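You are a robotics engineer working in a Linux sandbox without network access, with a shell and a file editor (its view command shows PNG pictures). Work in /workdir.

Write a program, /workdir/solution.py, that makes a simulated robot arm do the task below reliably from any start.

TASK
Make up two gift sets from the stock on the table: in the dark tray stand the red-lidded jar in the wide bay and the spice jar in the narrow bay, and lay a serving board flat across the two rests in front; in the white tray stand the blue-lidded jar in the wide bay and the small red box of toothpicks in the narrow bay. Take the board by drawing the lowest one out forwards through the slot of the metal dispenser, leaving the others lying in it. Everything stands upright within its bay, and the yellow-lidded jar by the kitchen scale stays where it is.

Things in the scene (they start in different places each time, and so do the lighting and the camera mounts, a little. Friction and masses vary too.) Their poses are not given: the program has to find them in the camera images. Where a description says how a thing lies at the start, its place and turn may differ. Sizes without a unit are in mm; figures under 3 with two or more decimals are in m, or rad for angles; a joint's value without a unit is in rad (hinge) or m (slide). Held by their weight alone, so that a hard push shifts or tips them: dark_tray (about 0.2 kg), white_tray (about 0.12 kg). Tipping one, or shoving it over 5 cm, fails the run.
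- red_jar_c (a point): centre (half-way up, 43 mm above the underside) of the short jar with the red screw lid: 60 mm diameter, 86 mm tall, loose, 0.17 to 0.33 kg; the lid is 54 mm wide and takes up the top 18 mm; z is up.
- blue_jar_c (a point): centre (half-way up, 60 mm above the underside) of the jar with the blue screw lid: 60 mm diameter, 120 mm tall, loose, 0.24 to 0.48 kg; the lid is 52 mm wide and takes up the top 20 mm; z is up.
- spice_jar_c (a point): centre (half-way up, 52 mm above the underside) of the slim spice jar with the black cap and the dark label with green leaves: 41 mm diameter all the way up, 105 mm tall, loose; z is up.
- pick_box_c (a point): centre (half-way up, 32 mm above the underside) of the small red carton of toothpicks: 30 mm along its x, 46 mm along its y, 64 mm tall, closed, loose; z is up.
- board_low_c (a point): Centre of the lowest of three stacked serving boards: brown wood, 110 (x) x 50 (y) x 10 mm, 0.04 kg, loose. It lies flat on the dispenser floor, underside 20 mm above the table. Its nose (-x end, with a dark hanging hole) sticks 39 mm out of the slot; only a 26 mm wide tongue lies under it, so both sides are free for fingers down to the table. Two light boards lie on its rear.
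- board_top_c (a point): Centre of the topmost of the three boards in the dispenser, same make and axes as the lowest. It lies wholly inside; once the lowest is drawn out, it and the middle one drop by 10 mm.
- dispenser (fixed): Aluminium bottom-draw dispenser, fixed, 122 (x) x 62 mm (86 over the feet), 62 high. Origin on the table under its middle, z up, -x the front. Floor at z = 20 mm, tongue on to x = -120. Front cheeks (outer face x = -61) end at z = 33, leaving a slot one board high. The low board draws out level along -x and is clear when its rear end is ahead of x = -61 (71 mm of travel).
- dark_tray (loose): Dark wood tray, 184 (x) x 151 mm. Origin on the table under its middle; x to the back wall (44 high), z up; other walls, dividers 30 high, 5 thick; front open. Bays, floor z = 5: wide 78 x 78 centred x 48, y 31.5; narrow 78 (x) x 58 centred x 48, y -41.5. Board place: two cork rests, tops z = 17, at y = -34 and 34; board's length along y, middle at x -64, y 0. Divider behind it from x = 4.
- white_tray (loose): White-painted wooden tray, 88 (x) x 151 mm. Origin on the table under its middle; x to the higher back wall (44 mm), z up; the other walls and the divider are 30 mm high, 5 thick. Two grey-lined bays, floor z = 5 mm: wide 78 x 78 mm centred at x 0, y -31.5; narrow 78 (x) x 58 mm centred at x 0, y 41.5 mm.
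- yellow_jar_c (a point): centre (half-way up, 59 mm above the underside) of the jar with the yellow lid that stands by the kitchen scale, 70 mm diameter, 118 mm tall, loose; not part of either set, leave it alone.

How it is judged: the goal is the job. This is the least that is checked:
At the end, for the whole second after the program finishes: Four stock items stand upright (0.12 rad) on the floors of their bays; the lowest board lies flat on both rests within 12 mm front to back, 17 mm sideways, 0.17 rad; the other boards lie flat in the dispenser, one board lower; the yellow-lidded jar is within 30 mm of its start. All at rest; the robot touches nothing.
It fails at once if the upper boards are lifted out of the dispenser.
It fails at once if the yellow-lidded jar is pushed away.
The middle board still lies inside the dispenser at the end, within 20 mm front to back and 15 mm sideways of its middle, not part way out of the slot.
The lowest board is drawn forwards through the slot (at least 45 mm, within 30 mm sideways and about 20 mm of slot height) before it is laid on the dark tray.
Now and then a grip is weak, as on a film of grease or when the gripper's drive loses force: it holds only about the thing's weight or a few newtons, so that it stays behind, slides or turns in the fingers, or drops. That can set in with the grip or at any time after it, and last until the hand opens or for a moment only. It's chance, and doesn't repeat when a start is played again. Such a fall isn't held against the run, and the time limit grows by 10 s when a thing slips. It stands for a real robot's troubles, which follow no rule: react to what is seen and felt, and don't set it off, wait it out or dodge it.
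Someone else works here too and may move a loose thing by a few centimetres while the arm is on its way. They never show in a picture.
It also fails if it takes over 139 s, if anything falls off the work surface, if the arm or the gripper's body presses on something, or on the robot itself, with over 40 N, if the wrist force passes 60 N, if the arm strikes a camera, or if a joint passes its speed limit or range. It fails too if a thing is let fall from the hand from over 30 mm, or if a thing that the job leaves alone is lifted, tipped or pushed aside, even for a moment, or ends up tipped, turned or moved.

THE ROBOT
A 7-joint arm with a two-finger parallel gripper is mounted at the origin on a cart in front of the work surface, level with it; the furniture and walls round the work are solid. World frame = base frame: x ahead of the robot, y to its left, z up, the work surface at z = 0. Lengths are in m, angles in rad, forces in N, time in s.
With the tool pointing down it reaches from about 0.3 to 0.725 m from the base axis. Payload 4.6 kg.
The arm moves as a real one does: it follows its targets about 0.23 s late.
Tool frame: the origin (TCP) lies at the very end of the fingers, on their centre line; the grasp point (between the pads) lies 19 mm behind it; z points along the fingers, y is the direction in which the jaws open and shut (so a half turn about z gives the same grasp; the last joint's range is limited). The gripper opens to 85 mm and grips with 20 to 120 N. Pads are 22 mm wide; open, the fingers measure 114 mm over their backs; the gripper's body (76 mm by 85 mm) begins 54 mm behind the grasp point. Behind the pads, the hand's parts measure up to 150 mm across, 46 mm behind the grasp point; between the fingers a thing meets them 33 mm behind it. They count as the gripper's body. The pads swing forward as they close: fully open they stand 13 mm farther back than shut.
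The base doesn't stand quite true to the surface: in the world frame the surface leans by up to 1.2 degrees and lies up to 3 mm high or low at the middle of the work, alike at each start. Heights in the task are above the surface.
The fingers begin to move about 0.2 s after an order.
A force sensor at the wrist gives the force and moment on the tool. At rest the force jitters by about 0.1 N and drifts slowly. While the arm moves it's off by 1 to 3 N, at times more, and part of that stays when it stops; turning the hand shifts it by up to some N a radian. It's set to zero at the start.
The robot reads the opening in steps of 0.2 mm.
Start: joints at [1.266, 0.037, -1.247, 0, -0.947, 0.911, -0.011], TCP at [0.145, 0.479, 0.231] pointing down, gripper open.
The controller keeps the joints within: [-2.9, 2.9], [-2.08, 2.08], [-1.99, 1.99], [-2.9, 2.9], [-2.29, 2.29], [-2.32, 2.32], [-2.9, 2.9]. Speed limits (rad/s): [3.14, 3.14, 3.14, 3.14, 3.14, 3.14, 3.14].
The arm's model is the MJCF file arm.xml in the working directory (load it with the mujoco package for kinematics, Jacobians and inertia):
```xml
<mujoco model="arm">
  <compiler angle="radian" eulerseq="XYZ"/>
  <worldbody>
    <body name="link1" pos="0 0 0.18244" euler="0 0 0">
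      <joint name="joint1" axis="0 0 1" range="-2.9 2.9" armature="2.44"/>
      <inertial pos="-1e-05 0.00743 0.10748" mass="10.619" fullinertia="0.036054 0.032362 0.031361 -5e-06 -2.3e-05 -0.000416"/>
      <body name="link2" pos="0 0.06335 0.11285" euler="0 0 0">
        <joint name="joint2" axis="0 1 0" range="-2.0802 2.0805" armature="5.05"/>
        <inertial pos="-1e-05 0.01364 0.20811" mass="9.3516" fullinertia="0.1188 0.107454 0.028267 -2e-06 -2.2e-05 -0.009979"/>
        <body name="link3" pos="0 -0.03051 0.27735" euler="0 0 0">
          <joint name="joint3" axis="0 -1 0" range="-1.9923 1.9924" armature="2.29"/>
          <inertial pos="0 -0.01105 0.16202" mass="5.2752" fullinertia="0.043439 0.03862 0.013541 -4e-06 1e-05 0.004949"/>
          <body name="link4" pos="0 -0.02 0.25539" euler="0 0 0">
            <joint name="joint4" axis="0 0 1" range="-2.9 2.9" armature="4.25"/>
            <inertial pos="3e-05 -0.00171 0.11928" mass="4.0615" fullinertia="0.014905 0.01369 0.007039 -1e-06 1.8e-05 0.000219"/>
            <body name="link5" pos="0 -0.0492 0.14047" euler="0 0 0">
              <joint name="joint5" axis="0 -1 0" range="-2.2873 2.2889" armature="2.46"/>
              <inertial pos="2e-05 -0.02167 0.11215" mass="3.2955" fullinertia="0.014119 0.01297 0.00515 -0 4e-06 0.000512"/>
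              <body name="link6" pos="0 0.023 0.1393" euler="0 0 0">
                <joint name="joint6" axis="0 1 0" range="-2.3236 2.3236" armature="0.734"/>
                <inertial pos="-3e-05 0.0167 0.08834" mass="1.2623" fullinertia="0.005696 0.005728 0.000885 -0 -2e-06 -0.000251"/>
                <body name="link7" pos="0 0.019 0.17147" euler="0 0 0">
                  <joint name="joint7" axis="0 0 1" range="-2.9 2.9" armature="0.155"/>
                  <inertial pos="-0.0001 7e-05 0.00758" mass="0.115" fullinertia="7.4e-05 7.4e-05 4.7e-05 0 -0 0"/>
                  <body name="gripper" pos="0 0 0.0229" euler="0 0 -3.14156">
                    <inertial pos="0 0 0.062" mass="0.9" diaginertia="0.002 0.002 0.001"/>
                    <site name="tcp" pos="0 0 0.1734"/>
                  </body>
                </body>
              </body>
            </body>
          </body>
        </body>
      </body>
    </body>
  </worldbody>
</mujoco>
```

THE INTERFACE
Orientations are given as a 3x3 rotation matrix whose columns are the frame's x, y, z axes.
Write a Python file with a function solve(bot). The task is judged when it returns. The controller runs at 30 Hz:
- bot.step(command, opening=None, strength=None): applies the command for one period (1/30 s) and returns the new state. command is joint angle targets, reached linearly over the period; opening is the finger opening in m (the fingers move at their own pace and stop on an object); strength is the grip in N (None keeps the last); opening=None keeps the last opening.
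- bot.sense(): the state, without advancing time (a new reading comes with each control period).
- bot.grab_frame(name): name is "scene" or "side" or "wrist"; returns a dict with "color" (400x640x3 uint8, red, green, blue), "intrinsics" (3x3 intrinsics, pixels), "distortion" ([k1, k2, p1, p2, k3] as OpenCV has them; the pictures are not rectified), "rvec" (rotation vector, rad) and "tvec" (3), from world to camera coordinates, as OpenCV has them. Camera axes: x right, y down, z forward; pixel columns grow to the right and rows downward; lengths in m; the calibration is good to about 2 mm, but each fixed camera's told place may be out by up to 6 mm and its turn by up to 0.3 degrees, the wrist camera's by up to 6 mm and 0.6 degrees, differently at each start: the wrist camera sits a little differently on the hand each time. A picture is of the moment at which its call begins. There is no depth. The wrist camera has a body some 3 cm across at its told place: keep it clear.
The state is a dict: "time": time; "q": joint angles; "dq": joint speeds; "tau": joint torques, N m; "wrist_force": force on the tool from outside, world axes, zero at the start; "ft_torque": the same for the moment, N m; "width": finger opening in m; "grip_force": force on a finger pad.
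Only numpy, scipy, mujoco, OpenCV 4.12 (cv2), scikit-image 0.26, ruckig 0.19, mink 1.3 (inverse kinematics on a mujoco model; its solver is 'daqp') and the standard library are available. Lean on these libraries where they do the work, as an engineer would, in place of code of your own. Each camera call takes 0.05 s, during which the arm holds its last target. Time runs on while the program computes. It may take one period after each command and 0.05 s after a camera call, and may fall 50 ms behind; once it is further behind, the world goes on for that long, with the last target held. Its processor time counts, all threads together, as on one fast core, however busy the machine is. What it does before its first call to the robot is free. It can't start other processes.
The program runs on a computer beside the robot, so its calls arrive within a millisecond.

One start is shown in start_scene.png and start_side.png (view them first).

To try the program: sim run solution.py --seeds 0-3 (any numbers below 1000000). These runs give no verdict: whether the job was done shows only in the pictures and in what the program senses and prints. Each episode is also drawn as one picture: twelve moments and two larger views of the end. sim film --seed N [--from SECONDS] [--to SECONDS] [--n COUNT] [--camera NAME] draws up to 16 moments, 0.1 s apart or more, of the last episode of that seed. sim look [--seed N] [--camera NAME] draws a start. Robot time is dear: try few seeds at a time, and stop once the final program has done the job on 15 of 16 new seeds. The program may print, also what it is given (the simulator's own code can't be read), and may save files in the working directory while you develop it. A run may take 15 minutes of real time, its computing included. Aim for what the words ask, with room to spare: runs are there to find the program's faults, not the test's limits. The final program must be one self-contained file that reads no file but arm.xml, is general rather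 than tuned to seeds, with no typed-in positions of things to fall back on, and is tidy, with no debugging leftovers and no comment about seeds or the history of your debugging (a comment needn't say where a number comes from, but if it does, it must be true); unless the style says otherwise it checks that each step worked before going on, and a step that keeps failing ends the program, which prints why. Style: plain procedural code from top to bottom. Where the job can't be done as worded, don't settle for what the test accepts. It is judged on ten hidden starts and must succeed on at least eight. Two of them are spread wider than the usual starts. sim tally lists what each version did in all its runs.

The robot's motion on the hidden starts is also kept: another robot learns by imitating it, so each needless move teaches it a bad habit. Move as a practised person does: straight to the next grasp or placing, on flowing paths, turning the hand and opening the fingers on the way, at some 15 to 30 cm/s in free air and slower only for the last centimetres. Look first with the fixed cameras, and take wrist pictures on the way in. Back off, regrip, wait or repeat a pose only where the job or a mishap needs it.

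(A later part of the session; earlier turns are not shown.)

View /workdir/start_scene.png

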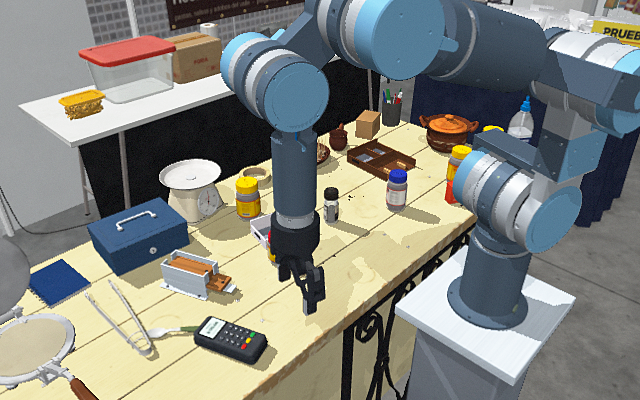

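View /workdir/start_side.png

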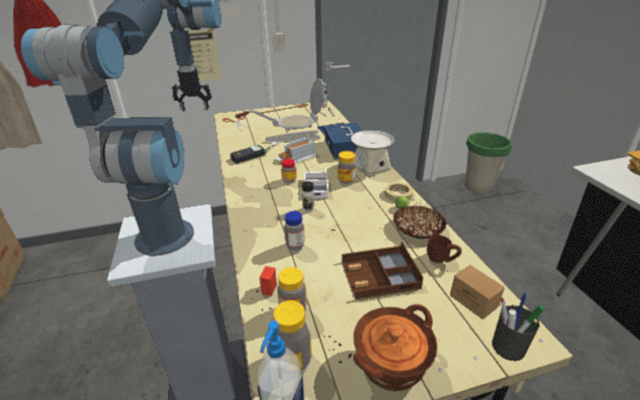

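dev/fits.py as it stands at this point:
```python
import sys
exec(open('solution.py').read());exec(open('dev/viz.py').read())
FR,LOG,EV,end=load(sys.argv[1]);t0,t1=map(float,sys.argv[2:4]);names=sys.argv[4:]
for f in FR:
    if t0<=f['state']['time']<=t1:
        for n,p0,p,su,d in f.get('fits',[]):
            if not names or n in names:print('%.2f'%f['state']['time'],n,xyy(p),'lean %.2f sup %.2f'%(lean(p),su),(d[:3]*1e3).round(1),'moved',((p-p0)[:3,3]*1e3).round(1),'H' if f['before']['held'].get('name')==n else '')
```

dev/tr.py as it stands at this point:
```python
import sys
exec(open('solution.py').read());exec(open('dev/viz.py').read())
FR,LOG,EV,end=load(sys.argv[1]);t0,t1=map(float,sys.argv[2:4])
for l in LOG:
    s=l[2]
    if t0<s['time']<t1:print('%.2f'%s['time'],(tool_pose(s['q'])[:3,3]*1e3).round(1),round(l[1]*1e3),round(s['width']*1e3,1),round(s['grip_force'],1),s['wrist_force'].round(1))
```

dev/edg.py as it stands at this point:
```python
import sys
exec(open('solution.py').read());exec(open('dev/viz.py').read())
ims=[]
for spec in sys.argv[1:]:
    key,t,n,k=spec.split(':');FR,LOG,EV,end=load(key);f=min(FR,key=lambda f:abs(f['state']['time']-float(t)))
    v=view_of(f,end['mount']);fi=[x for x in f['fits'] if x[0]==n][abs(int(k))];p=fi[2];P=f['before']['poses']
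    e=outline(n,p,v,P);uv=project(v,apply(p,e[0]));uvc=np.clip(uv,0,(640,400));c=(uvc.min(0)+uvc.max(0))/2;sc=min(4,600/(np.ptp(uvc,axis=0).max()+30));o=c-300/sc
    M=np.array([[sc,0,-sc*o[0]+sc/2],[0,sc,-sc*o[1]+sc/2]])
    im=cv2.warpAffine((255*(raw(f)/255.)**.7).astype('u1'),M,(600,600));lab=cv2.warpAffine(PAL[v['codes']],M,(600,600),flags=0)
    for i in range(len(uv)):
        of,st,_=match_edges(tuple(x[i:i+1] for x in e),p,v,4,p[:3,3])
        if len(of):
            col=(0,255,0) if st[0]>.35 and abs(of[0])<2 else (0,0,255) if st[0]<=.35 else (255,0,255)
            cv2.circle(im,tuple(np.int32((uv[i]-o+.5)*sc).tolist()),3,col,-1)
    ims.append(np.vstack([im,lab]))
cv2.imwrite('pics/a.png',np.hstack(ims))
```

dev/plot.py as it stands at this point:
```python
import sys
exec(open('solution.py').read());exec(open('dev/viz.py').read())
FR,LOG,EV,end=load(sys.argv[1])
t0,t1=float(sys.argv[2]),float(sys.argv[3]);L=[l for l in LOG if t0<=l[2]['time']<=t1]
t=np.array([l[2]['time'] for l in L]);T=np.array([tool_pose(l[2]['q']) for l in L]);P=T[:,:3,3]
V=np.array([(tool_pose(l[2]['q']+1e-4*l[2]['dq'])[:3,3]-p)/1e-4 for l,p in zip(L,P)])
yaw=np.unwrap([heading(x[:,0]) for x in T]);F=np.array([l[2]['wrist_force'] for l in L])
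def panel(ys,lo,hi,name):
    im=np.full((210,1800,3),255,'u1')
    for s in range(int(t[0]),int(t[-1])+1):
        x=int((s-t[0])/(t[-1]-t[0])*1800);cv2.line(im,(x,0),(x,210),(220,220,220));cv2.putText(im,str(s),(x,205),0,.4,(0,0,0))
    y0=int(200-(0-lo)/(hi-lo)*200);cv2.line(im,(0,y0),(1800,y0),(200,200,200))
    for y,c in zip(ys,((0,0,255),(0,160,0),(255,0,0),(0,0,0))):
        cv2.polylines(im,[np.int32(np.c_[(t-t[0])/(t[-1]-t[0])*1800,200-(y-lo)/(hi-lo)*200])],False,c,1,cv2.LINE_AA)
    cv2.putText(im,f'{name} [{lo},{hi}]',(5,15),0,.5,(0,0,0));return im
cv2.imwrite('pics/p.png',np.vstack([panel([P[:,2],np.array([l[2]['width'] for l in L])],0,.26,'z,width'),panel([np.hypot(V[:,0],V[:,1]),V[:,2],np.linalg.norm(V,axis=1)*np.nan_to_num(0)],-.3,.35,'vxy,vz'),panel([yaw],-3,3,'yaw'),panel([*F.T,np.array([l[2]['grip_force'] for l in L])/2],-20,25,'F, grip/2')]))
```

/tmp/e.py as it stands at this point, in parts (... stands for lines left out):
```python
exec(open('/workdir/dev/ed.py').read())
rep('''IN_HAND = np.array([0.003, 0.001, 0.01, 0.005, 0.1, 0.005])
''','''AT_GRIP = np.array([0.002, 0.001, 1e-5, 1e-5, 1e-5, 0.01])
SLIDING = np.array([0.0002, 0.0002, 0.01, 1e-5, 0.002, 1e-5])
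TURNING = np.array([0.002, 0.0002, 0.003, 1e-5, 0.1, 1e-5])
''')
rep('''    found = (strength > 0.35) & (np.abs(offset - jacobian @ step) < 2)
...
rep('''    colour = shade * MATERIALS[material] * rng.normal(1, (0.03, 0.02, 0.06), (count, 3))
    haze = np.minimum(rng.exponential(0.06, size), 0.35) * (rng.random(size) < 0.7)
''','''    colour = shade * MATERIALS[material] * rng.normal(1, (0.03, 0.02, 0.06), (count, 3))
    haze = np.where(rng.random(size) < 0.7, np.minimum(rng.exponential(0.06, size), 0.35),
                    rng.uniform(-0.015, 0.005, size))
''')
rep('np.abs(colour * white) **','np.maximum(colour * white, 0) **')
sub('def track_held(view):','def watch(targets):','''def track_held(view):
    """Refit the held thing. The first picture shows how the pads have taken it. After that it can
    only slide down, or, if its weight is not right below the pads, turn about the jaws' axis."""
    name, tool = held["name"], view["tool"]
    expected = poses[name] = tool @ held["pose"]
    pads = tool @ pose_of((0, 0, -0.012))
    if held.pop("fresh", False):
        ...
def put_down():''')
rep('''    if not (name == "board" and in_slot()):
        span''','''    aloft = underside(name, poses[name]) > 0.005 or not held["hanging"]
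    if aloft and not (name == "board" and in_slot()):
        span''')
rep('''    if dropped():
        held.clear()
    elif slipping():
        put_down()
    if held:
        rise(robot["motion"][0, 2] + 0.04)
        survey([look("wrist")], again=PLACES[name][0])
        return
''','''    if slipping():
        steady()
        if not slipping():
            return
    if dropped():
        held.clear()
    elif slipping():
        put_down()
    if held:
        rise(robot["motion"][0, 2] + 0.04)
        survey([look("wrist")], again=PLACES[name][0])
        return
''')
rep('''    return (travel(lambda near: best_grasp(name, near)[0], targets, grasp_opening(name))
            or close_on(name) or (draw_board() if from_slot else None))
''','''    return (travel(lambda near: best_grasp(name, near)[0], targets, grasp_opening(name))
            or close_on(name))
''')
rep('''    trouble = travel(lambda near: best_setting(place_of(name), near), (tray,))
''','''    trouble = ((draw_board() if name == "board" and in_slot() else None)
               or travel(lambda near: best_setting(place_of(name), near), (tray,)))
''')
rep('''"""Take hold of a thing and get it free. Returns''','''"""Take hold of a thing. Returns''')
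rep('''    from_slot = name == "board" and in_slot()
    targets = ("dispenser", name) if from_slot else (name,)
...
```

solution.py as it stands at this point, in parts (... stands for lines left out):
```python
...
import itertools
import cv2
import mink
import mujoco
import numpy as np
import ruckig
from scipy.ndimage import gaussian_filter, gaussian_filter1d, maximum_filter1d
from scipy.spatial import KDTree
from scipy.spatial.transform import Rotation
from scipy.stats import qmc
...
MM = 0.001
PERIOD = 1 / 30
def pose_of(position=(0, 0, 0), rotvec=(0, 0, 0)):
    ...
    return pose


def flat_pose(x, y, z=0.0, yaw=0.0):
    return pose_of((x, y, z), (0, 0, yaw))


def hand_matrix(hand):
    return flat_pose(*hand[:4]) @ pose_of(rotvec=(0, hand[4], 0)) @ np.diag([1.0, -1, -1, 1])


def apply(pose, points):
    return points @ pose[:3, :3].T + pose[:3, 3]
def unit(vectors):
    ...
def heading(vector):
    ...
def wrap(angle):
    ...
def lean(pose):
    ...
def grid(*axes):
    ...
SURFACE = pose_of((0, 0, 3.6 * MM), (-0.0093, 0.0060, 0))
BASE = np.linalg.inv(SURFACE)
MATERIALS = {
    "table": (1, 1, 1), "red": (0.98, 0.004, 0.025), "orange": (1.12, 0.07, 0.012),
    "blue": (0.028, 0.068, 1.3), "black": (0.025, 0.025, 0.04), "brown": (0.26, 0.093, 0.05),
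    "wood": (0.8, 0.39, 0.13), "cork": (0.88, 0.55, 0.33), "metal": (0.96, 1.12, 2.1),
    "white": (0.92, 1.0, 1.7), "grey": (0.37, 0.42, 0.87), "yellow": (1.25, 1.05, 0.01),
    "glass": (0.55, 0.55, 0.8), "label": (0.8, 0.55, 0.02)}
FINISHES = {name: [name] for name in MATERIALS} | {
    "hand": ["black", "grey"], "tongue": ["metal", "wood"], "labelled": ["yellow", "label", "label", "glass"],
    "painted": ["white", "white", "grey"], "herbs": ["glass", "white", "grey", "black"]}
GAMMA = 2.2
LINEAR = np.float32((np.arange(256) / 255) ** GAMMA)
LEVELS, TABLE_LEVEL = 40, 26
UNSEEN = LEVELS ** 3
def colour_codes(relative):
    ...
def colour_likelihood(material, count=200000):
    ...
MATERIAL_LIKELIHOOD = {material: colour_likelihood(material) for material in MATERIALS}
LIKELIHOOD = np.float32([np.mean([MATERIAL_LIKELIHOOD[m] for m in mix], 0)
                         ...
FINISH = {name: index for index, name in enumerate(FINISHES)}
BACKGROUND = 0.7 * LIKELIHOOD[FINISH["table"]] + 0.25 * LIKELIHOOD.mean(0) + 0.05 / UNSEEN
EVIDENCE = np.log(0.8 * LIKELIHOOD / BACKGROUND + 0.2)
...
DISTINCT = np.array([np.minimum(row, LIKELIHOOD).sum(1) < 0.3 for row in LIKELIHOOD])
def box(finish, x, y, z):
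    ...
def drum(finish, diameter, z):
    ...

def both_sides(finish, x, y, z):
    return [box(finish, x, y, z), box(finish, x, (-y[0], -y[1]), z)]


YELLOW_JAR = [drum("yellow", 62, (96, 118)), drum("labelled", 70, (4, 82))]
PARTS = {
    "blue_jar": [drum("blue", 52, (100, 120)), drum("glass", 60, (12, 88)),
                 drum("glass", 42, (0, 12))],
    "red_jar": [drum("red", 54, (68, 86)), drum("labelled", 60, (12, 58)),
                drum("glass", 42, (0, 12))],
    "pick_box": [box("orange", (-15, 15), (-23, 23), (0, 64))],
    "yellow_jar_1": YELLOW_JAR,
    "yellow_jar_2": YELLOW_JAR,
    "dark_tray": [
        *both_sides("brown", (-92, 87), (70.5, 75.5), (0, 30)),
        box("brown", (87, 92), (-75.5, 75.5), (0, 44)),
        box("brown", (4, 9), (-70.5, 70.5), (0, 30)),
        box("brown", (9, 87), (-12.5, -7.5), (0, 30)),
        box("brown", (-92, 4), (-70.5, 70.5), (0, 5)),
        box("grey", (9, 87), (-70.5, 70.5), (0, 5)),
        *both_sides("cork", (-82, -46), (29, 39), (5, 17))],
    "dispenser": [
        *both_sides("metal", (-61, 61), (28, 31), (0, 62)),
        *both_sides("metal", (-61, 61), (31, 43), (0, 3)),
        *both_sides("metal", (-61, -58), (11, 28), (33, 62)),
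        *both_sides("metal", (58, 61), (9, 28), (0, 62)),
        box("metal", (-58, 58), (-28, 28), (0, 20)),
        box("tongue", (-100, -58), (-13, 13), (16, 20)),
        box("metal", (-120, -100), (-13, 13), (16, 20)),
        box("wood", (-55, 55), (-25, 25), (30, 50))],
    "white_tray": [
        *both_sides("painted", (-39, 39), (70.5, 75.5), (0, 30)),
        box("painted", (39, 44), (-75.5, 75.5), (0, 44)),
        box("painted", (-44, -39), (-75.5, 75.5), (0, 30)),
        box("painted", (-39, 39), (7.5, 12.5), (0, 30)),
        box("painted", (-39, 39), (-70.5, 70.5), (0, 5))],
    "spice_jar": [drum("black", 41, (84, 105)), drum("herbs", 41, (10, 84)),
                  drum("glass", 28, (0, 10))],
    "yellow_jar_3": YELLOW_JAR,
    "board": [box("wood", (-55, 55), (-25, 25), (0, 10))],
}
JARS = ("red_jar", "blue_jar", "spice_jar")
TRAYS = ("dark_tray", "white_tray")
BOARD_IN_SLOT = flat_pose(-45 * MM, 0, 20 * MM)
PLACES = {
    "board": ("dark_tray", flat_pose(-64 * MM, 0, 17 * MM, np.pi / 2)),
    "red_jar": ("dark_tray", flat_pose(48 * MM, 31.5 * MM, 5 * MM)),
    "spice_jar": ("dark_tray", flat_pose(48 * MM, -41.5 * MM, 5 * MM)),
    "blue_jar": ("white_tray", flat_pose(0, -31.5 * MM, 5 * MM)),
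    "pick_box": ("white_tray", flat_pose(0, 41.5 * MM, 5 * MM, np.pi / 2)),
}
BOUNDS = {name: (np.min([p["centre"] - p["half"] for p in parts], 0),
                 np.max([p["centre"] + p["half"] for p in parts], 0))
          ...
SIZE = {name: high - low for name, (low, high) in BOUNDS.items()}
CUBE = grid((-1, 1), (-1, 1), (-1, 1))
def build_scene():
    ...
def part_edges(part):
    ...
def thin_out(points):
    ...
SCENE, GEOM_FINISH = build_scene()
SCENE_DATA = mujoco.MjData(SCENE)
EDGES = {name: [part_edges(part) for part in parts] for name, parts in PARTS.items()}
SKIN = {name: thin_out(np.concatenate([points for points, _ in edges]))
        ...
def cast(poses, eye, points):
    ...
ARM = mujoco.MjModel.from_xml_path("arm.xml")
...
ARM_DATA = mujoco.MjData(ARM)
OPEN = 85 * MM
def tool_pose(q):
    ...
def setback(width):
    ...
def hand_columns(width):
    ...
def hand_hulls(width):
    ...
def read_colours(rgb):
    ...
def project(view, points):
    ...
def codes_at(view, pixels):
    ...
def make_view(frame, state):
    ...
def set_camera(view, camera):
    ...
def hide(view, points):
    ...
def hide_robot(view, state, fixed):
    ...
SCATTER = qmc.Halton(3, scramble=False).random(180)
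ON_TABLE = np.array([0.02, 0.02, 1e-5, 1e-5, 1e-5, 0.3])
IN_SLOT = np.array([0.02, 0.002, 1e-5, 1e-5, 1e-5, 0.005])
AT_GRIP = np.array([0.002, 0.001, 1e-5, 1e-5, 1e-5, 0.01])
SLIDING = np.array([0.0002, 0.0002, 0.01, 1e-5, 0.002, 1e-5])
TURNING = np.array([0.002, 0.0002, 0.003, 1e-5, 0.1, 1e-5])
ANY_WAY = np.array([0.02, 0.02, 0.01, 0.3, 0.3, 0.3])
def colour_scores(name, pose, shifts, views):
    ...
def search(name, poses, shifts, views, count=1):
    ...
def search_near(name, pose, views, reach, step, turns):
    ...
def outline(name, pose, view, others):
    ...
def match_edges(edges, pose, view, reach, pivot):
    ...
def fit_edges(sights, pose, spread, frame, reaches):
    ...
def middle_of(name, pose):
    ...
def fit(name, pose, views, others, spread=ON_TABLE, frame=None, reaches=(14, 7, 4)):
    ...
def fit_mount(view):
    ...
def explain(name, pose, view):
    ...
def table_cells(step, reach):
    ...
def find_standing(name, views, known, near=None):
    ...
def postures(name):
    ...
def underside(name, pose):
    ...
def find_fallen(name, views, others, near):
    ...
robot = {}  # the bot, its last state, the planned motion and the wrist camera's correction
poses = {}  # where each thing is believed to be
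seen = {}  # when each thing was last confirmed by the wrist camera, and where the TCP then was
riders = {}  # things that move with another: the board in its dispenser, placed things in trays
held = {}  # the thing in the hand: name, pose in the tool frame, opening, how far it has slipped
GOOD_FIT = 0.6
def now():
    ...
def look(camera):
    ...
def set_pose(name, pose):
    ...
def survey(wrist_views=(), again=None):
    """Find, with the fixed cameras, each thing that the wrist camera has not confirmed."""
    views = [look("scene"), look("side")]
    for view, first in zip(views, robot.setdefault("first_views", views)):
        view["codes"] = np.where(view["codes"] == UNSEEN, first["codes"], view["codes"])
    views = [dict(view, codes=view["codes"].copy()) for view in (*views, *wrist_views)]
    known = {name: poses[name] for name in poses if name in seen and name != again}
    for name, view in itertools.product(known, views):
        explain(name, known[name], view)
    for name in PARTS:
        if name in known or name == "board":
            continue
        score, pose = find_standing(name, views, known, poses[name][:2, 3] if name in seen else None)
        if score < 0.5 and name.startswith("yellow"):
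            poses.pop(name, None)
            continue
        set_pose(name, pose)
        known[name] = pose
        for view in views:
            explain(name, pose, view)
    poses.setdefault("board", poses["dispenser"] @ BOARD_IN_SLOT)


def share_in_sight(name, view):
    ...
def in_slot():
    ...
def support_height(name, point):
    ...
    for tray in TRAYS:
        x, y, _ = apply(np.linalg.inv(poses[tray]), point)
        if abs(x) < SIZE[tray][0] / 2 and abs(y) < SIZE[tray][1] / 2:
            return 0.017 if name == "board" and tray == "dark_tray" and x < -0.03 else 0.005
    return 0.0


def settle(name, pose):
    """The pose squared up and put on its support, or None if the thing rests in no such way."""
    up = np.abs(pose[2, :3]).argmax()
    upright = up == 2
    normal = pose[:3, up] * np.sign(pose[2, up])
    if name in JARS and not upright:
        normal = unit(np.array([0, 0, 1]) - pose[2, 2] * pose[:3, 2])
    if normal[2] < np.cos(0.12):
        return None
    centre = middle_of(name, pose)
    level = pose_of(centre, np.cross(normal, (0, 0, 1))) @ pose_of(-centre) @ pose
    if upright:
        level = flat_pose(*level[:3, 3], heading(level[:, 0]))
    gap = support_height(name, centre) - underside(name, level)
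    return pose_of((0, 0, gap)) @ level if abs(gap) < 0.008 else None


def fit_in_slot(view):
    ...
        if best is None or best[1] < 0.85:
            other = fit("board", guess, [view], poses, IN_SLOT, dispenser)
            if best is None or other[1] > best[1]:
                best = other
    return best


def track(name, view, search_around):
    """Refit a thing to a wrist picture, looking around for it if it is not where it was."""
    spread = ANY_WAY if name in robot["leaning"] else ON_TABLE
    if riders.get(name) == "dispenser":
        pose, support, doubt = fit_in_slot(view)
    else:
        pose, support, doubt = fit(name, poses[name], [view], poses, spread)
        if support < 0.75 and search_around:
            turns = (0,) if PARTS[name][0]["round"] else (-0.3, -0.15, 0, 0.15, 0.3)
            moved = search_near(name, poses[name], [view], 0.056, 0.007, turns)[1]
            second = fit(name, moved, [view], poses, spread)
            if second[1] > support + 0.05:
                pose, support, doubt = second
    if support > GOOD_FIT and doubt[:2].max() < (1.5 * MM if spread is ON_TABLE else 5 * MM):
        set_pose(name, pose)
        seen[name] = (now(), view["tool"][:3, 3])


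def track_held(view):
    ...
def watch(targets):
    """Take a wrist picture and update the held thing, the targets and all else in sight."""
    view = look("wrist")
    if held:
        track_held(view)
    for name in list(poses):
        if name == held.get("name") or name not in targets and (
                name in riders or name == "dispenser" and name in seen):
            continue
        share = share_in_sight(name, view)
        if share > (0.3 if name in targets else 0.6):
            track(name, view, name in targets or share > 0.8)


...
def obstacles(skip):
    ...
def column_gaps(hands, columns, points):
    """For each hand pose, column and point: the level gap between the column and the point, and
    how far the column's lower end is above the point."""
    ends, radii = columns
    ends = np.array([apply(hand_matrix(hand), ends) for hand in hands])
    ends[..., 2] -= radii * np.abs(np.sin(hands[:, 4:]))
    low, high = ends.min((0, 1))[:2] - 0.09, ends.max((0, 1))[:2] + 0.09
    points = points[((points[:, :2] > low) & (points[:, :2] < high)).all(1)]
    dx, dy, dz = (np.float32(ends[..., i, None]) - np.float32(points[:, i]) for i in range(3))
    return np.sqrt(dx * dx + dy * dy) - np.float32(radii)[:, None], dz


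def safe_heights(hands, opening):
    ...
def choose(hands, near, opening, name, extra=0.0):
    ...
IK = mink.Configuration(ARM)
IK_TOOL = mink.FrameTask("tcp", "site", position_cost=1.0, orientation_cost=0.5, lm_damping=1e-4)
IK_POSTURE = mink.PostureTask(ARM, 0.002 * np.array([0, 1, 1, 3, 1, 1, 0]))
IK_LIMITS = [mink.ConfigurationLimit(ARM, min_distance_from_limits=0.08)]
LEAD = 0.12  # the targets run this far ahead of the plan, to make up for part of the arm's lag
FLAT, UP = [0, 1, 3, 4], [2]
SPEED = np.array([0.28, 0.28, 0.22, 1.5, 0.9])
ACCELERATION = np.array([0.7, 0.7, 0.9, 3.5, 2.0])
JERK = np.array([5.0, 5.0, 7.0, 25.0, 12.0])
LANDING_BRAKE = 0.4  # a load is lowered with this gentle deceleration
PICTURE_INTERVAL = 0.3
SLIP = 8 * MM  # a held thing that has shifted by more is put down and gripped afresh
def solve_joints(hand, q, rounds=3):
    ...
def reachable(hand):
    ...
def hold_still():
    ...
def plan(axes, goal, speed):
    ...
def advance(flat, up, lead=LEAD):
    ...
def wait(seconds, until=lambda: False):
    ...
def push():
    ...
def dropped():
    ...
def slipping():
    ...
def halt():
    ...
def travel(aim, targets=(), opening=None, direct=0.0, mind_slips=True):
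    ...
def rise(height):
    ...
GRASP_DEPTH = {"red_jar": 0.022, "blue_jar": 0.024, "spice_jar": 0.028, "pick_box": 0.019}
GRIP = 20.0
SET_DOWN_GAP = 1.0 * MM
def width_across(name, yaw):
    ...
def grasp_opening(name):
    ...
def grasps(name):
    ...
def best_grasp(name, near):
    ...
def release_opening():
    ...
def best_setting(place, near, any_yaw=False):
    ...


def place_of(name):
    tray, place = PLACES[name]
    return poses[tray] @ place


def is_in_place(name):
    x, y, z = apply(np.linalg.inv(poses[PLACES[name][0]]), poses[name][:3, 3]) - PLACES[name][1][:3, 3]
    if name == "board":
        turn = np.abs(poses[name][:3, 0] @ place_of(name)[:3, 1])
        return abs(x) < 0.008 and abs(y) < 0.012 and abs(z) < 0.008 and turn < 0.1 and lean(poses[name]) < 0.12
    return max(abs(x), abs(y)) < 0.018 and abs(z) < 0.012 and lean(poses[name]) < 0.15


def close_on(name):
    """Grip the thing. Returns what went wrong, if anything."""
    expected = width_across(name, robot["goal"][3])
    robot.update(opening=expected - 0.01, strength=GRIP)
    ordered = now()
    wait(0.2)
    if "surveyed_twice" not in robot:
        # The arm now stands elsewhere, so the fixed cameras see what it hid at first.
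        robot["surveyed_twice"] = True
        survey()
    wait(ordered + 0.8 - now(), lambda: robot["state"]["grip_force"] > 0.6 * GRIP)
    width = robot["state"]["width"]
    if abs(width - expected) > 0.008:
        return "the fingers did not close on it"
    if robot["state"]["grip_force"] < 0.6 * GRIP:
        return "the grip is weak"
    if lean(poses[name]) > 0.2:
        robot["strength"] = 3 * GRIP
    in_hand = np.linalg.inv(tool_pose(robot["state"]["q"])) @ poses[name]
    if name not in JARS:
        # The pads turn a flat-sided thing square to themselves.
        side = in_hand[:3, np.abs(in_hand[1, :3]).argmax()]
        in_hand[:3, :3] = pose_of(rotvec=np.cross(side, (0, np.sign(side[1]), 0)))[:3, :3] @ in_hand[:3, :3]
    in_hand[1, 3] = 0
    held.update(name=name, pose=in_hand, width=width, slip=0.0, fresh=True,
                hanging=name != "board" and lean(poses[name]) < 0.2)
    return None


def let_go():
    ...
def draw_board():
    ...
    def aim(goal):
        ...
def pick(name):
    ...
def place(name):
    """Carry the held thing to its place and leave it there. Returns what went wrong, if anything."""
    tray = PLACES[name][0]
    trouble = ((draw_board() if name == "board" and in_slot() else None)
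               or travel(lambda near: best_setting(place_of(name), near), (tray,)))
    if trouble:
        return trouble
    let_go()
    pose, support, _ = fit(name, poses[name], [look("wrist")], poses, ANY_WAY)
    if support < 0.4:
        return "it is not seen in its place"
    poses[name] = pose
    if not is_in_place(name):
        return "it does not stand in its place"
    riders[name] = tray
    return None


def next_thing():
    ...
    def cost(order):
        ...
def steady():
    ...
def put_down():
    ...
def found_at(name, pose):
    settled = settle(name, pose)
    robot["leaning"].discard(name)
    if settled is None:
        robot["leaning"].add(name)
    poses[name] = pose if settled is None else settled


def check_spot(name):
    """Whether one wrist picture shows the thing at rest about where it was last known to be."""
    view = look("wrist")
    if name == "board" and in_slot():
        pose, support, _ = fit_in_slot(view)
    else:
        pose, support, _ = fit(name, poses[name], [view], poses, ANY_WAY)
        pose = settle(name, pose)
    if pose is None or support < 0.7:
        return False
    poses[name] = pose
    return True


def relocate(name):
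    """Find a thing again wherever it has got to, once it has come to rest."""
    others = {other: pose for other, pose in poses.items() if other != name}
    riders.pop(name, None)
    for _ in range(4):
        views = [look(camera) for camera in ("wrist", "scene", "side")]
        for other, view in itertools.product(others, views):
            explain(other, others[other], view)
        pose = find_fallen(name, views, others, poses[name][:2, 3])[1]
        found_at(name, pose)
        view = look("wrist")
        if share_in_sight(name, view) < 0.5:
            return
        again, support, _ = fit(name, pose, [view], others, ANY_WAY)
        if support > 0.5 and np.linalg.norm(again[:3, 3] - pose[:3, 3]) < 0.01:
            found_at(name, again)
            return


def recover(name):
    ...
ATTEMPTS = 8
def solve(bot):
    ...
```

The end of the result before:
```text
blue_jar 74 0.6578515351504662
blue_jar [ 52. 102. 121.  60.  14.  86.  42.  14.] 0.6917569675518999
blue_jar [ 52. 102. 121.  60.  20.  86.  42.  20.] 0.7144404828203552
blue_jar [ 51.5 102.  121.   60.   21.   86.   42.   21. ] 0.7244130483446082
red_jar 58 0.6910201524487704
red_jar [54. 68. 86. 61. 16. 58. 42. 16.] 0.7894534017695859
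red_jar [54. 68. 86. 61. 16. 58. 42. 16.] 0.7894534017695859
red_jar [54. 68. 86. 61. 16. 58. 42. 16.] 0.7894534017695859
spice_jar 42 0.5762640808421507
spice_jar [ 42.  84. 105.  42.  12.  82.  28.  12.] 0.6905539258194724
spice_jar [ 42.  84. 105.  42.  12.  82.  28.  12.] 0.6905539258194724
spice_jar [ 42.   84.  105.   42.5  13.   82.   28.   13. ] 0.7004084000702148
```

```bash
cd /workdir && cat > /tmp/e.py <<'E'
exec(open('/workdir/dev/ed.py').read())
rep('''[drum("blue", 52, (100, 120)), drum("glass", 60, (12, 88)),
                 drum("glass", 42, (0, 12))]''','''[drum("blue", 52, (101, 120)), drum("glass", 60, (18, 87)),
                 drum("glass", 44, (0, 18))]''')
rep('''drum("labelled", 60, (12, 58)),
                drum("glass", 42, (0, 12))]''','''drum("labelled", 61, (16, 58)),
                drum("glass", 44, (0, 16))]''')
rep('''[drum("black", 41, (84, 105)), drum("herbs", 41, (10, 84)),
                  drum("glass", 28, (0, 10))]''','''[drum("black", 42, (84, 105)), drum("herbs", 42, (12, 84)),
                  drum("glass", 28, (0, 12))]''')
save()
E
python /tmp/e.py; sim run dev/rec.py --seeds 3-5; sim run dev/rec.py --seeds 7-9
```

```text
seed 3: ran (32.96 s, 0.71 s of it while the program computed)
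  peaks (forces smoothed over 0.04 s; joint_speed as a share of its limit): {'wrist_N': 18.58, 'joint_speed': 0.48}; upsets: ['red_jar was moved 25 mm at 1.8 s']
  printed:
    3.5 s, board: the grip is failing
    16.4 s, pick_box: the grip is failing
    Both gift sets are made up after 31.6 s.
    key 2804
seed 4: ran (29.28 s, 0.53 s of it while the program computed)
  peaks (forces smoothed over 0.04 s; joint_speed as a share of its limit): {'wrist_N': 16.75, 'joint_speed': 0.49}
  printed:
    10.8 s, spice_jar: it does not stand in its place
    Both gift sets are made up after 27.9 s.
    key 5414
seed 5: ran (27.59 s, 0.62 s of it while the program computed)
  peaks (forces smoothed over 0.04 s; joint_speed as a share of its limit): {'wrist_N': 17.19, 'joint_speed': 0.5}
  printed:
    Both gift sets are made up after 26.2 s.
    key 8520
seed 3 drawn, picture: /workdir/pics/film_41_3.png
seed 4 drawn, picture: /workdir/pics/film_41_4.png
seed 5 drawn, picture: /workdir/pics/film_41_5.png
3 run
seed 7: ran (32.22 s, 0.86 s of it while the program computed)
  peaks (forces smoothed over 0.04 s; joint_speed as a share of its limit): {'wrist_N': 20.94, 'joint_speed': 0.46}
  printed:
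    11.4 s, spice_jar: it does not stand in its place
    20.0 s, pick_box: the grip is failing
    Both gift sets are made up after 30.8 s.
    key 1211
seed 8: ran (25.0 s, 0.62 s of it while the program computed)
  peaks (forces smoothed over 0.04 s; joint_speed as a share of its limit): {'wrist_N': 17.01, 'joint_speed': 0.51}; upsets: ['red_jar was moved 16 mm at 1.7 s']
  printed:
    Both gift sets are made up after 23.6 s.
    key 8692
seed 9: ran (29.27 s, 0.62 s of it while the program computed)
  peaks (forces smoothed over 0.04 s; joint_speed as a share of its limit): {'wrist_N': 20.26, 'joint_speed': 0.45}; upsets: ['red_jar was moved 22 mm at 5.9 s']
  printed:
    25.2 s, pick_box: the grip is failing
    Both gift sets are made up after 27.9 s.
    key 5554
seed 7 drawn, picture: /workdir/pics/film_44_7.png
seed 8 drawn, picture: /workdir/pics/film_44_8.png
seed 9 drawn, picture: /workdir/pics/film_44_9.png
3 run
```

```bash
cd /workdir && python dev/fits.py 5414 10 12.5 spice_jar | head -20; python dev/fits.py 1211 10.6 13 spice_jar | head -20; python dev/tr.py 5414 10 11.3|awk 'NR%2';python dev/tr.py 1211 19.6 22|awk 'NR%2'; python dev/edg.py 5414:10.75:spice_jar:0 1211:11.35:spice_jar:0; python dev/plot.py 1211 0 31
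```

View /workdir/pics/a.png

View /workdir/pics/p.png

```text
10.76 spice_jar [680.6  27.1   5.2   5.7] lean 0.15 sup 0.47 [1.7 4.7 4.9] moved [ -0.9 -10.9  -4.4] 
10.84 spice_jar [677.7  30.9   5.4  12.2] lean 0.09 sup 0.60 [1.4 2.7 1.3] moved [-2.8  3.8  0.1] 
11.62 spice_jar [678.9  38.9   9.3   4.3] lean 0.03 sup 0.82 [1.9 2.6 2.8] moved [-1.7 11.7  4.1] 
10.78 spice_jar [ 622.5 -323.    64.3   15.3] lean 0.00 sup 0.46 [0.2 0.2 0.2] moved [ 0.  -0.1  0. ] H
10.78 spice_jar [ 622.5 -322.9   64.7   15.3] lean 0.00 sup 0.49 [0.2 0.2 0.5] moved [ 0.1 -0.1  0.5] H
10.78 spice_jar [ 622.5 -322.9   64.7   15.3] lean 0.00 sup 0.49 [0.2 0.2 0.5] moved [ 0.1 -0.1  7.5] H
10.78 spice_jar [ 622.5 -322.9   64.7   15.3] lean 0.00 sup 0.49 [0.2 0.2 0.5] moved [ 0.1 -0.1 14.4] H
11.43 spice_jar [ 623.  -346.4   12.3   23.6] lean 0.26 sup 0.47 [2.  3.8 1.8] moved [ -1.9 -19.7   3. ] 
11.51 spice_jar [ 622.4 -347.9   11.4   17.9] lean 0.25 sup 0.54 [0.7 2.9 1.5] moved [-0.7 -1.5 -1. ] 
12.29 spice_jar [ 616.2 -341.9   15.8   12.7] lean 0.22 sup 0.64 [2.  3.3 3.4] moved [-6.9  4.5  3.5] 
12.44 spice_jar [ 614.7 -322.8   -2.7    2.2] lean 0.11 sup 0.56 [3.5 3.7 1.5] moved [-5.3  7.2 -2.7] 
12.44 spice_jar [ 623.8 -332.4   -4.4    1.4] lean 0.02 sup 0.66 [3.8 4.8 1.7] moved [ 9.1 -9.6 -1.8] 
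12.44 spice_jar [ 627.9 -358.9   11.3  111.9] lean 0.32 sup 0.39 [1.6 1.1 2.1] moved [-3.6 -9.1 -9.8] 
12.44 spice_jar [ 637.3 -354.1    0.5  110.9] lean 0.27 sup 0.71 [2.1 2.  2.1] moved [  9.4   4.8 -10.8] 
12.44 spice_jar [ 611.5 -372.     7.   105.3] lean 0.44 sup 0.37 [0.9 1.2 1.9] moved [-8.5 -3.2  0.9] 
12.44 spice_jar [ 640.2 -361.9    3.9  100.6] lean 0.36 sup 0.54 [2.7 2.4 2.2] moved [28.7 10.1 -3.1] 
12.44 spice_jar [ 640.5 -353.7   11.9  149.6] lean 0.32 sup 0.46 [1.7 1.2 1.9] moved [ -7.3 -12.3  -9.2] 
12.44 spice_jar [ 637.5 -353.7    0.7  149.1] lean 0.27 sup 0.64 [1.7 1.5 1.9] moved [ -3.   -0.1 -11.2] 
12.44 spice_jar [ 620.2 -276.5    5.2  -90.6] lean 0.46 sup 0.41 [4.  4.1 2.6] moved [ -5.7   9.7 -15.9] 
12.44 spice_jar [ 605.5 -291.5    2.3  -90.4] lean 0.35 sup 0.59 [4.2 4.3 2.1] moved [-14.7 -15.   -2.9] 
12.44 spice_jar [ 634.  -319.6    4.2 -117.3] lean 0.19 sup 0.51 [4.5 5.7 1.9] moved [ -3.3 -30.4 -16.9] 
12.44 spice_jar [ 626.  -332.6   -4.  -116.7] lean 0.04 sup 0.69 [4.  5.  1.8] moved [ -8.1 -13.   -8.2] 
12.44 spice_jar [ 650.3 -362.5   19.6 -145.7] lean 0.52 sup 0.46 [5.  5.4 3.5] moved [  4.5 -65.   -1.5] 
10.06 [677.2  30.6 147.3] 32 40.1 20.4 [ 0.4  0.4 -1.1]
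10.12 [680.8  35.1 136.7] 32 40.1 20.4 [ 0.8  1.2 -0.2]
10.19 [682.5  36.9 125. ] 32 40.1 20.4 [ 0.5  1.1 -0.7]
10.26 [682.6  37.4 113.2] 32 40.1 20.4 [ 0.5  0.5 -0.9]
10.32 [682.4  37.6 102. ] 32 40.1 20.4 [ 0.2 -0.  -2.3]
10.39 [682.   37.6  92.6] 32 40.1 20.4 [ 0.3  0.2 -2.4]
10.46 [681.5  37.7  86.4] 32 40.1 20.4 [ 0.   0.  -1.8]
10.53 [681.4  37.8  83.5] 62 40.1 20.4 [ 0.1  0.2 -1.7]
10.59 [681.4  37.8  82.5] 62 40.1 20.4 [ 0.1  0.1 -1.1]
10.66 [681.5  37.8  82. ] 62 40.1 20.4 [ 0.4  0.2 -1. ]
10.72 [681.5  37.8  81.8] 62 43.6 0.0 [-0.1  0.1  0.1]
10.84 [681.4  37.9  81.5] 70 60.6 0.0 [ 0.2 -0.   0.3]
10.96 [681.3  38.   81.4] 70 62.0 0.0 [0.2 0.4 0.3]
11.03 [681.1  38.   81.6] 70 63.5 0.0 [ 0.3  0.4 -0.3]
11.09 [680.3  38.   84.9] 70 69.8 0.0 [ 0.3  0.1 -0.6]
11.16 [680.4  38.   92.6] 70 70.0 0.0 [ 0.2 -0.  -0.5]
11.22 [680.7  38.  104.1] 70 70.0 0.0 [-0.1  0.2  0.1]
11.29 [680.8  38.  117.5] 70 70.0 0.0 [ 0.1  0.2 -0.5]
19.62 [529.   43.3  43.4] 36 66.5 0.0 [-0.2 -1.  -0.4]
19.68 [529.   43.3  42.9] 36 56.9 0.0 [-0.1 -0.7 -0.2]
19.75 [529.   43.2  42.6] 36 47.0 0.0 [-0.  -0.9 -0.1]
19.82 [529.1  43.2  42.7] 36 45.7 19.6 [-2.8 -0.2 15.2]
19.88 [529.1  43.2  42.7] 36 45.7 19.6 [-3.1  0.1 15.5]
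20.00 [529.1  43.2  43.7] 36 45.5 21.2 [ 0.  -0.8 -1.5]
20.07 [528.5  43.1  48.8] 36 45.9 3.9 [ 0.4 -0.5 -1.6]
20.13 [528.8  43.   56.3] 36 46.0 1.1 [-0.3 -0.   1.2]
20.20 [529.4  43.   60.6] 36 46.0 0.4 [ 0.4 -0.2  0.8]
20.32 [529.1  43.   63.6] 36 36.5 0.0 [ 0.  -0.5 -0.2]
20.38 [528.9  43.   64.3] 70 36.0 0.0 [ 0.1 -1.  -0.2]
20.45 [528.8  43.   64.8] 70 36.0 0.0 [-0.  -1.2 -0.1]
20.52 [528.8  42.9  65.1] 70 36.0 0.0 [ 0.2 -0.8  0.2]
20.58 [528.7  42.9  65.2] 70 44.4 0.0 [-0. -1. -0.]
20.65 [528.7  42.9  65.4] 70 54.1 0.0 [ 0.1 -0.8  0.2]
20.72 [528.7  42.9  65.4] 70 63.9 0.0 [-0.  -1.  -0.2]
20.83 [528.7  42.9  65.6] 70 70.0 0.0 [ 0.4 -0.8 -0.1]
20.90 [528.6  43.   66.9] 70 70.0 0.0 [-0.  -0.3 -0.4]
20.97 [528.4  42.8  70.3] 70 70.0 0.0 [-0.1 -0.8  0. ]
21.08 [528.8  42.6  79.4] 70 70.0 0.0 [ 0.3 -1.  -0. ]
21.15 [529.   42.5  83.2] 70 70.0 0.0 [ 0.4 -1.6  0.8]
21.22 [528.8  42.4  83.7] 70 70.0 0.0 [ 0.4 -1.1  1. ]
21.28 [528.2  42.1  80.7] 70 70.0 0.0 [ 0.3 -1.1  0.7]
21.35 [528.3  42.1  73.9] 70 70.0 0.0 [ 0.2 -0.3  0.4]
21.47 [528.1  42.   57.4] 70 70.0 0.0 [-0.5 -0.7 -0.2]
21.53 [527.7  41.9  49.8] 36 70.0 0.0 [ 0.3 -1.2 -0.8]
21.60 [527.5  41.9  45. ] 36 70.0 0.0 [-0.2 -1.  -0.8]
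21.67 [527.6  41.9  43. ] 36 70.0 0.0 [ 0.6 -0.9 -0.2]
21.73 [527.8  41.9  42.5] 36 66.5 0.0 [ 0.2 -0.9 -0.6]
21.80 [528.   41.9  42.3] 36 56.9 0.0 [ 0.3 -1.1 -0. ]
21.87 [528.   41.9  42.2] 36 47.0 0.0 [ 0.3 -0.9  0.1]
21.93 [528.2  41.9  42.2] 36 45.7 20.4 [-2.  -0.5 12. ]
```

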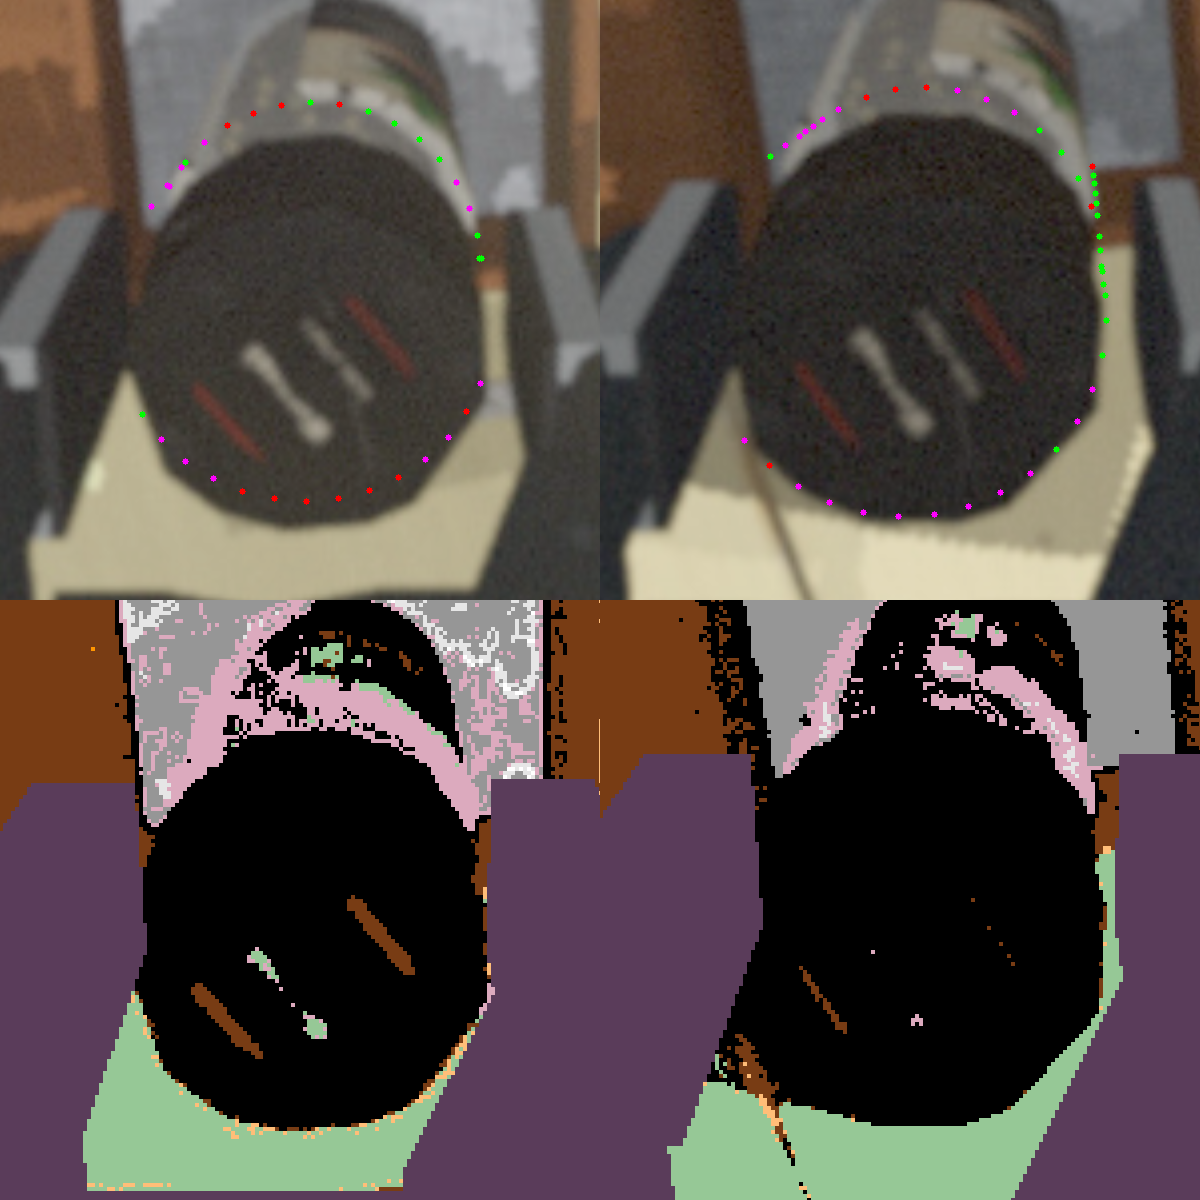

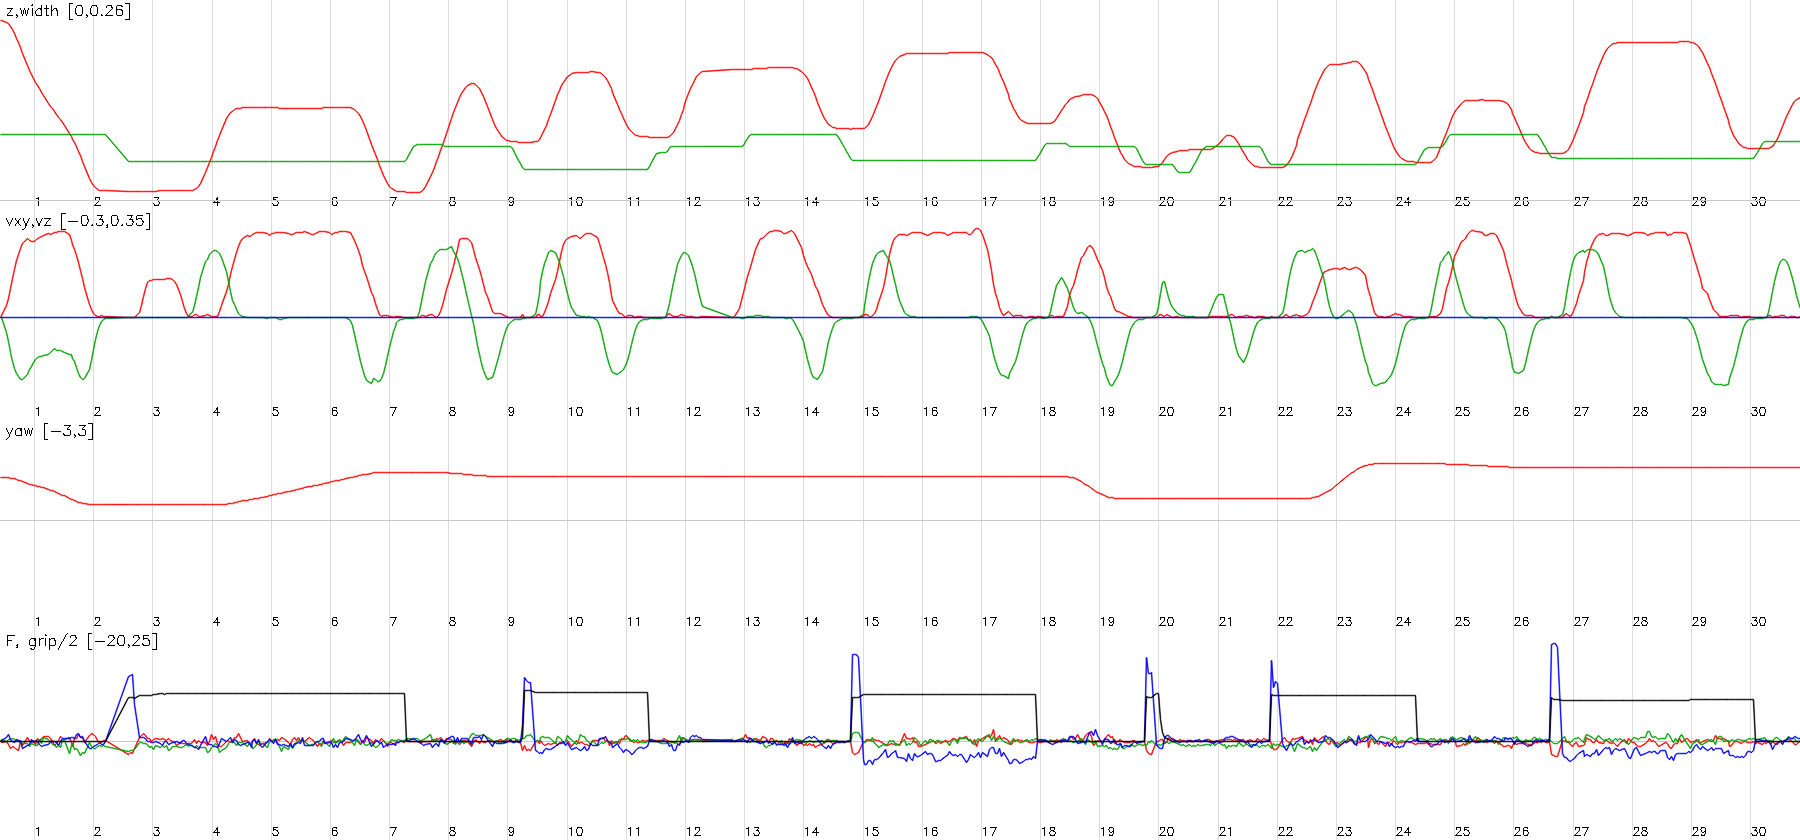

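```bash
cd /workdir && cat > /tmp/e.py <<'E'
exec(open('/workdir/dev/ed.py').read())
rep('''[drum("black", 42, (84, 105)), drum("herbs", 42, (12, 84)),
                  drum("glass", 28, (0, 12))]''','''[drum("black", 42, (84, 105)), drum("glass", 42, (72, 84)),
                  drum("herbs", 42, (12, 72)), drum("glass", 28, (0, 12))]''')
rep('''def settle(name, pose):
    """The pose squared up and put on its support, or None if the thing rests in no such way."""''','''def settle(name, pose, slack=0.008):
    """The pose squared up and put on its support, or None if the thing rests in no such way."""''')
rep('if abs(gap) < 0.008 else None','if abs(gap) < slack else None')
sub('def check_spot(name):','def relocate(','')
rep('''def watch(targets):''','''def check_spot(name):
    """Whether a wrist picture shows the thing at rest about where it was last known to be."""
    view = look("wrist")
    if name == "board" and in_slot():
        pose, support, _ = fit_in_slot(view)
    elif (pose := settle(name, poses[name], slack=0.05)) is not None:
        pose, support = fit_around(name, pose, view, ON_TABLE, 0.021)[:2]
    if pose is None or support < GOOD_FIT:
        return False
    poses[name] = pose
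    return True


def watch(targets):''')
sub('def track(name','    if support > GOOD_FIT and doubt','''def fit_around(name, start, view, spread, reach):
    """As fit(), looking around within this reach if the thing is not where it was."""
    best = fit(name, start, [view], poses, spread)
    if best[1] < 0.75 and reach:
        turns = (0,) if PARTS[name][0]["round"] and lean(start) < 0.2 else np.arange(-2, 3) * 0.15
        moved = search_near(name, start, [view], reach, 0.007, turns)[1]
        second = fit(name, moved, [view], poses, spread)
        if second[1] > best[1] + 0.05:
            return second
    return best


def track(name, view, reach):
    """Refit a thing to a wrist picture."""
    spread = ANY_WAY if name in robot["leaning"] else ON_TABLE
    if name == "board" and in_slot():
        pose, support, doubt = fit_in_slot(view)
    else:
        pose, support, doubt = fit_around(name, poses[name], view, spread, reach)
''')
rep('track(name, view, name in targets or share > 0.8)','track(name, view, 0.056 if name in targets or share > 0.8 else 0)')
sub('''    pose, support, _ = fit(name, poses[name], [look("wrist")], poses, ANY_WAY)
    if support < 0.4''','    riders[name] = tray','''    if not (check_spot(name) and is_in_place(name)):
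        return "it is not seen standing in its place"
''')
sub('def is_in_place(name):','def close_on','''def is_in_place(name):
    offset = np.linalg.inv(place_of(name)) @ poses[name]
    x, y, z = np.abs(middle_of(name, offset) - (0, 0, SIZE[name][2] / 2))
    if name == "board":
        return x < 0.012 and y < 0.008 and z < 0.004 and abs(offset[0, 0]) > np.cos(0.1)
    return max(x, y) < 0.024 and z < 0.004 and lean(offset) < 0.1


''')
# clutter mask
rep('''    poses.setdefault("board", poses["dispenser"] @ BOARD_IN_SLOT)
''','''    poses.setdefault("board", poses["dispenser"] @ BOARD_IN_SLOT)
    if not wrist_views:
        robot["clutter"] = [view["codes"] for view in views]
''')
rep('''        views = [look(camera) for camera in ("wrist", "scene", "side")]
''','''        views = [look(camera) for camera in ("scene", "side", "wrist")]
        for view, clutter in zip(views, robot["clutter"]):
            lookalike = np.uint8(EVIDENCE[PARTS[name][0]["finish"], clutter] > 0.7)
            view["codes"][cv2.dilate(lookalike, None) > 0] = UNSEEN
''')
rep('''        for other, view in itertools.product(others, views):
            explain(other, others[other], view)
        pose = find_fallen''','''        for other, view in itertools.product(others, views):
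            explain(other, others[other], view, keep=PARTS[name][0]["finish"])
        pose = find_fallen''') if 0 else None
save()
E
python /tmp/e.py
cat > dev/sab.py <<'E'
exec(open('/workdir/dev/rec.py').read())
CFG=eval(open('/workdir/dev/sab.txt').read())   # name: (where, tilt)
_place=G['place'];done=set();rng=np.random.default_rng(int(time.time()))
def sabotage(name):
    g=G;held=g['held'];robot=g['robot'];poses=g['poses']
    if name in done or name not in CFG:return _place(name)
    if name=='board' and g['in_slot']():
        t=g['draw_board']()
        if t:return t
    where,tilt=CFG[name]
    pts=g['obstacles']([name])[:,:2];c=g['grid'](np.arange(.36,.62,.01),np.arange(-.35,.35,.01))
    room=g['KDTree'](pts).query(c)[0];r=np.linalg.norm(c,axis=1)
    if where=='table':
        ok=(room>min(.075,room[(r>.4)&(r<.62)].max()-.005))&(r>.4)&(r<.62);spot=c[ok][rng.integers(ok.sum())];z=.004 if name!='board' else .015
    else:
        spot=g['place_of'](name)[:2,3]+rng.uniform(-.025,.025,2);z=.034
    yaw=g['heading'](spot)+rng.uniform(-1.5,1.5);tilt*=rng.choice([-1,1])
    P=g['hand_matrix']((0,0,0,yaw,tilt))@held['pose'];m=g['middle_of'](name,P)
    goal=np.array([*(spot-m[:2]),z-g['underside'](name,P),yaw,tilt])
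    held['hanging']=False
    t=g['travel'](lambda n:goal,mind_slips=False)
    if t:return t
    done.add(name);g['wait'](.2)
    robot['opening']=g['OPEN'];held.clear();g['wait'](.8);g['rise'](goal[2]+.08)
    poses[name]=g['flat_pose'](*spot,.06);print('toppled',name,spot.round(3),round(g['now'](),1))
    return 'sabotage'
G['place']=sabotage
E
echo "dict(board=('table',0),red_jar=('table',.75),blue_jar=('table',.65),spice_jar=('table',.6),pick_box=('table',.7))" > dev/sab.txt; sim run dev/sab.py --seeds 8
```

```text
seed 8: stopped at 73.50 s: the force at the wrist passed 60 N (73.5 s, 5.78 s of it while the program computed)
  peaks (forces smoothed over 0.04 s; joint_speed as a share of its limit): {'wrist_N': 67.53, 'joint_speed': 0.92}; upsets: ['red_jar was moved 16 mm at 1.6 s']
  printed:
    toppled board [ 0.37 -0.23] 8.4
    8.4 s, board: sabotage
    toppled red_jar [0.54 0.19] 20.5
    20.5 s, red_jar: sabotage
    toppled blue_jar [0.39 0.1 ] 28.4
    28.4 s, blue_jar: sabotage
    toppled spice_jar [ 0.51 -0.14] 36.4
    36.4 s, spice_jar: sabotage
    39.2 s, pick_box: the wrist camera does not find the pick_box
    toppled pick_box [0.56 0.19] 46.9
    46.9 s, pick_box: sabotage
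    49.5 s, pick_box: the hand met something
    55.6 s, pick_box: the hand met something
    63.5 s, blue_jar: the wrist camera does not find the blue_jar
    68.7 s, red_jar: the wrist camera does not find the red_jar
    key 8692
seed 8 drawn, picture: /workdir/pics/film_45_8.png
1 run
```

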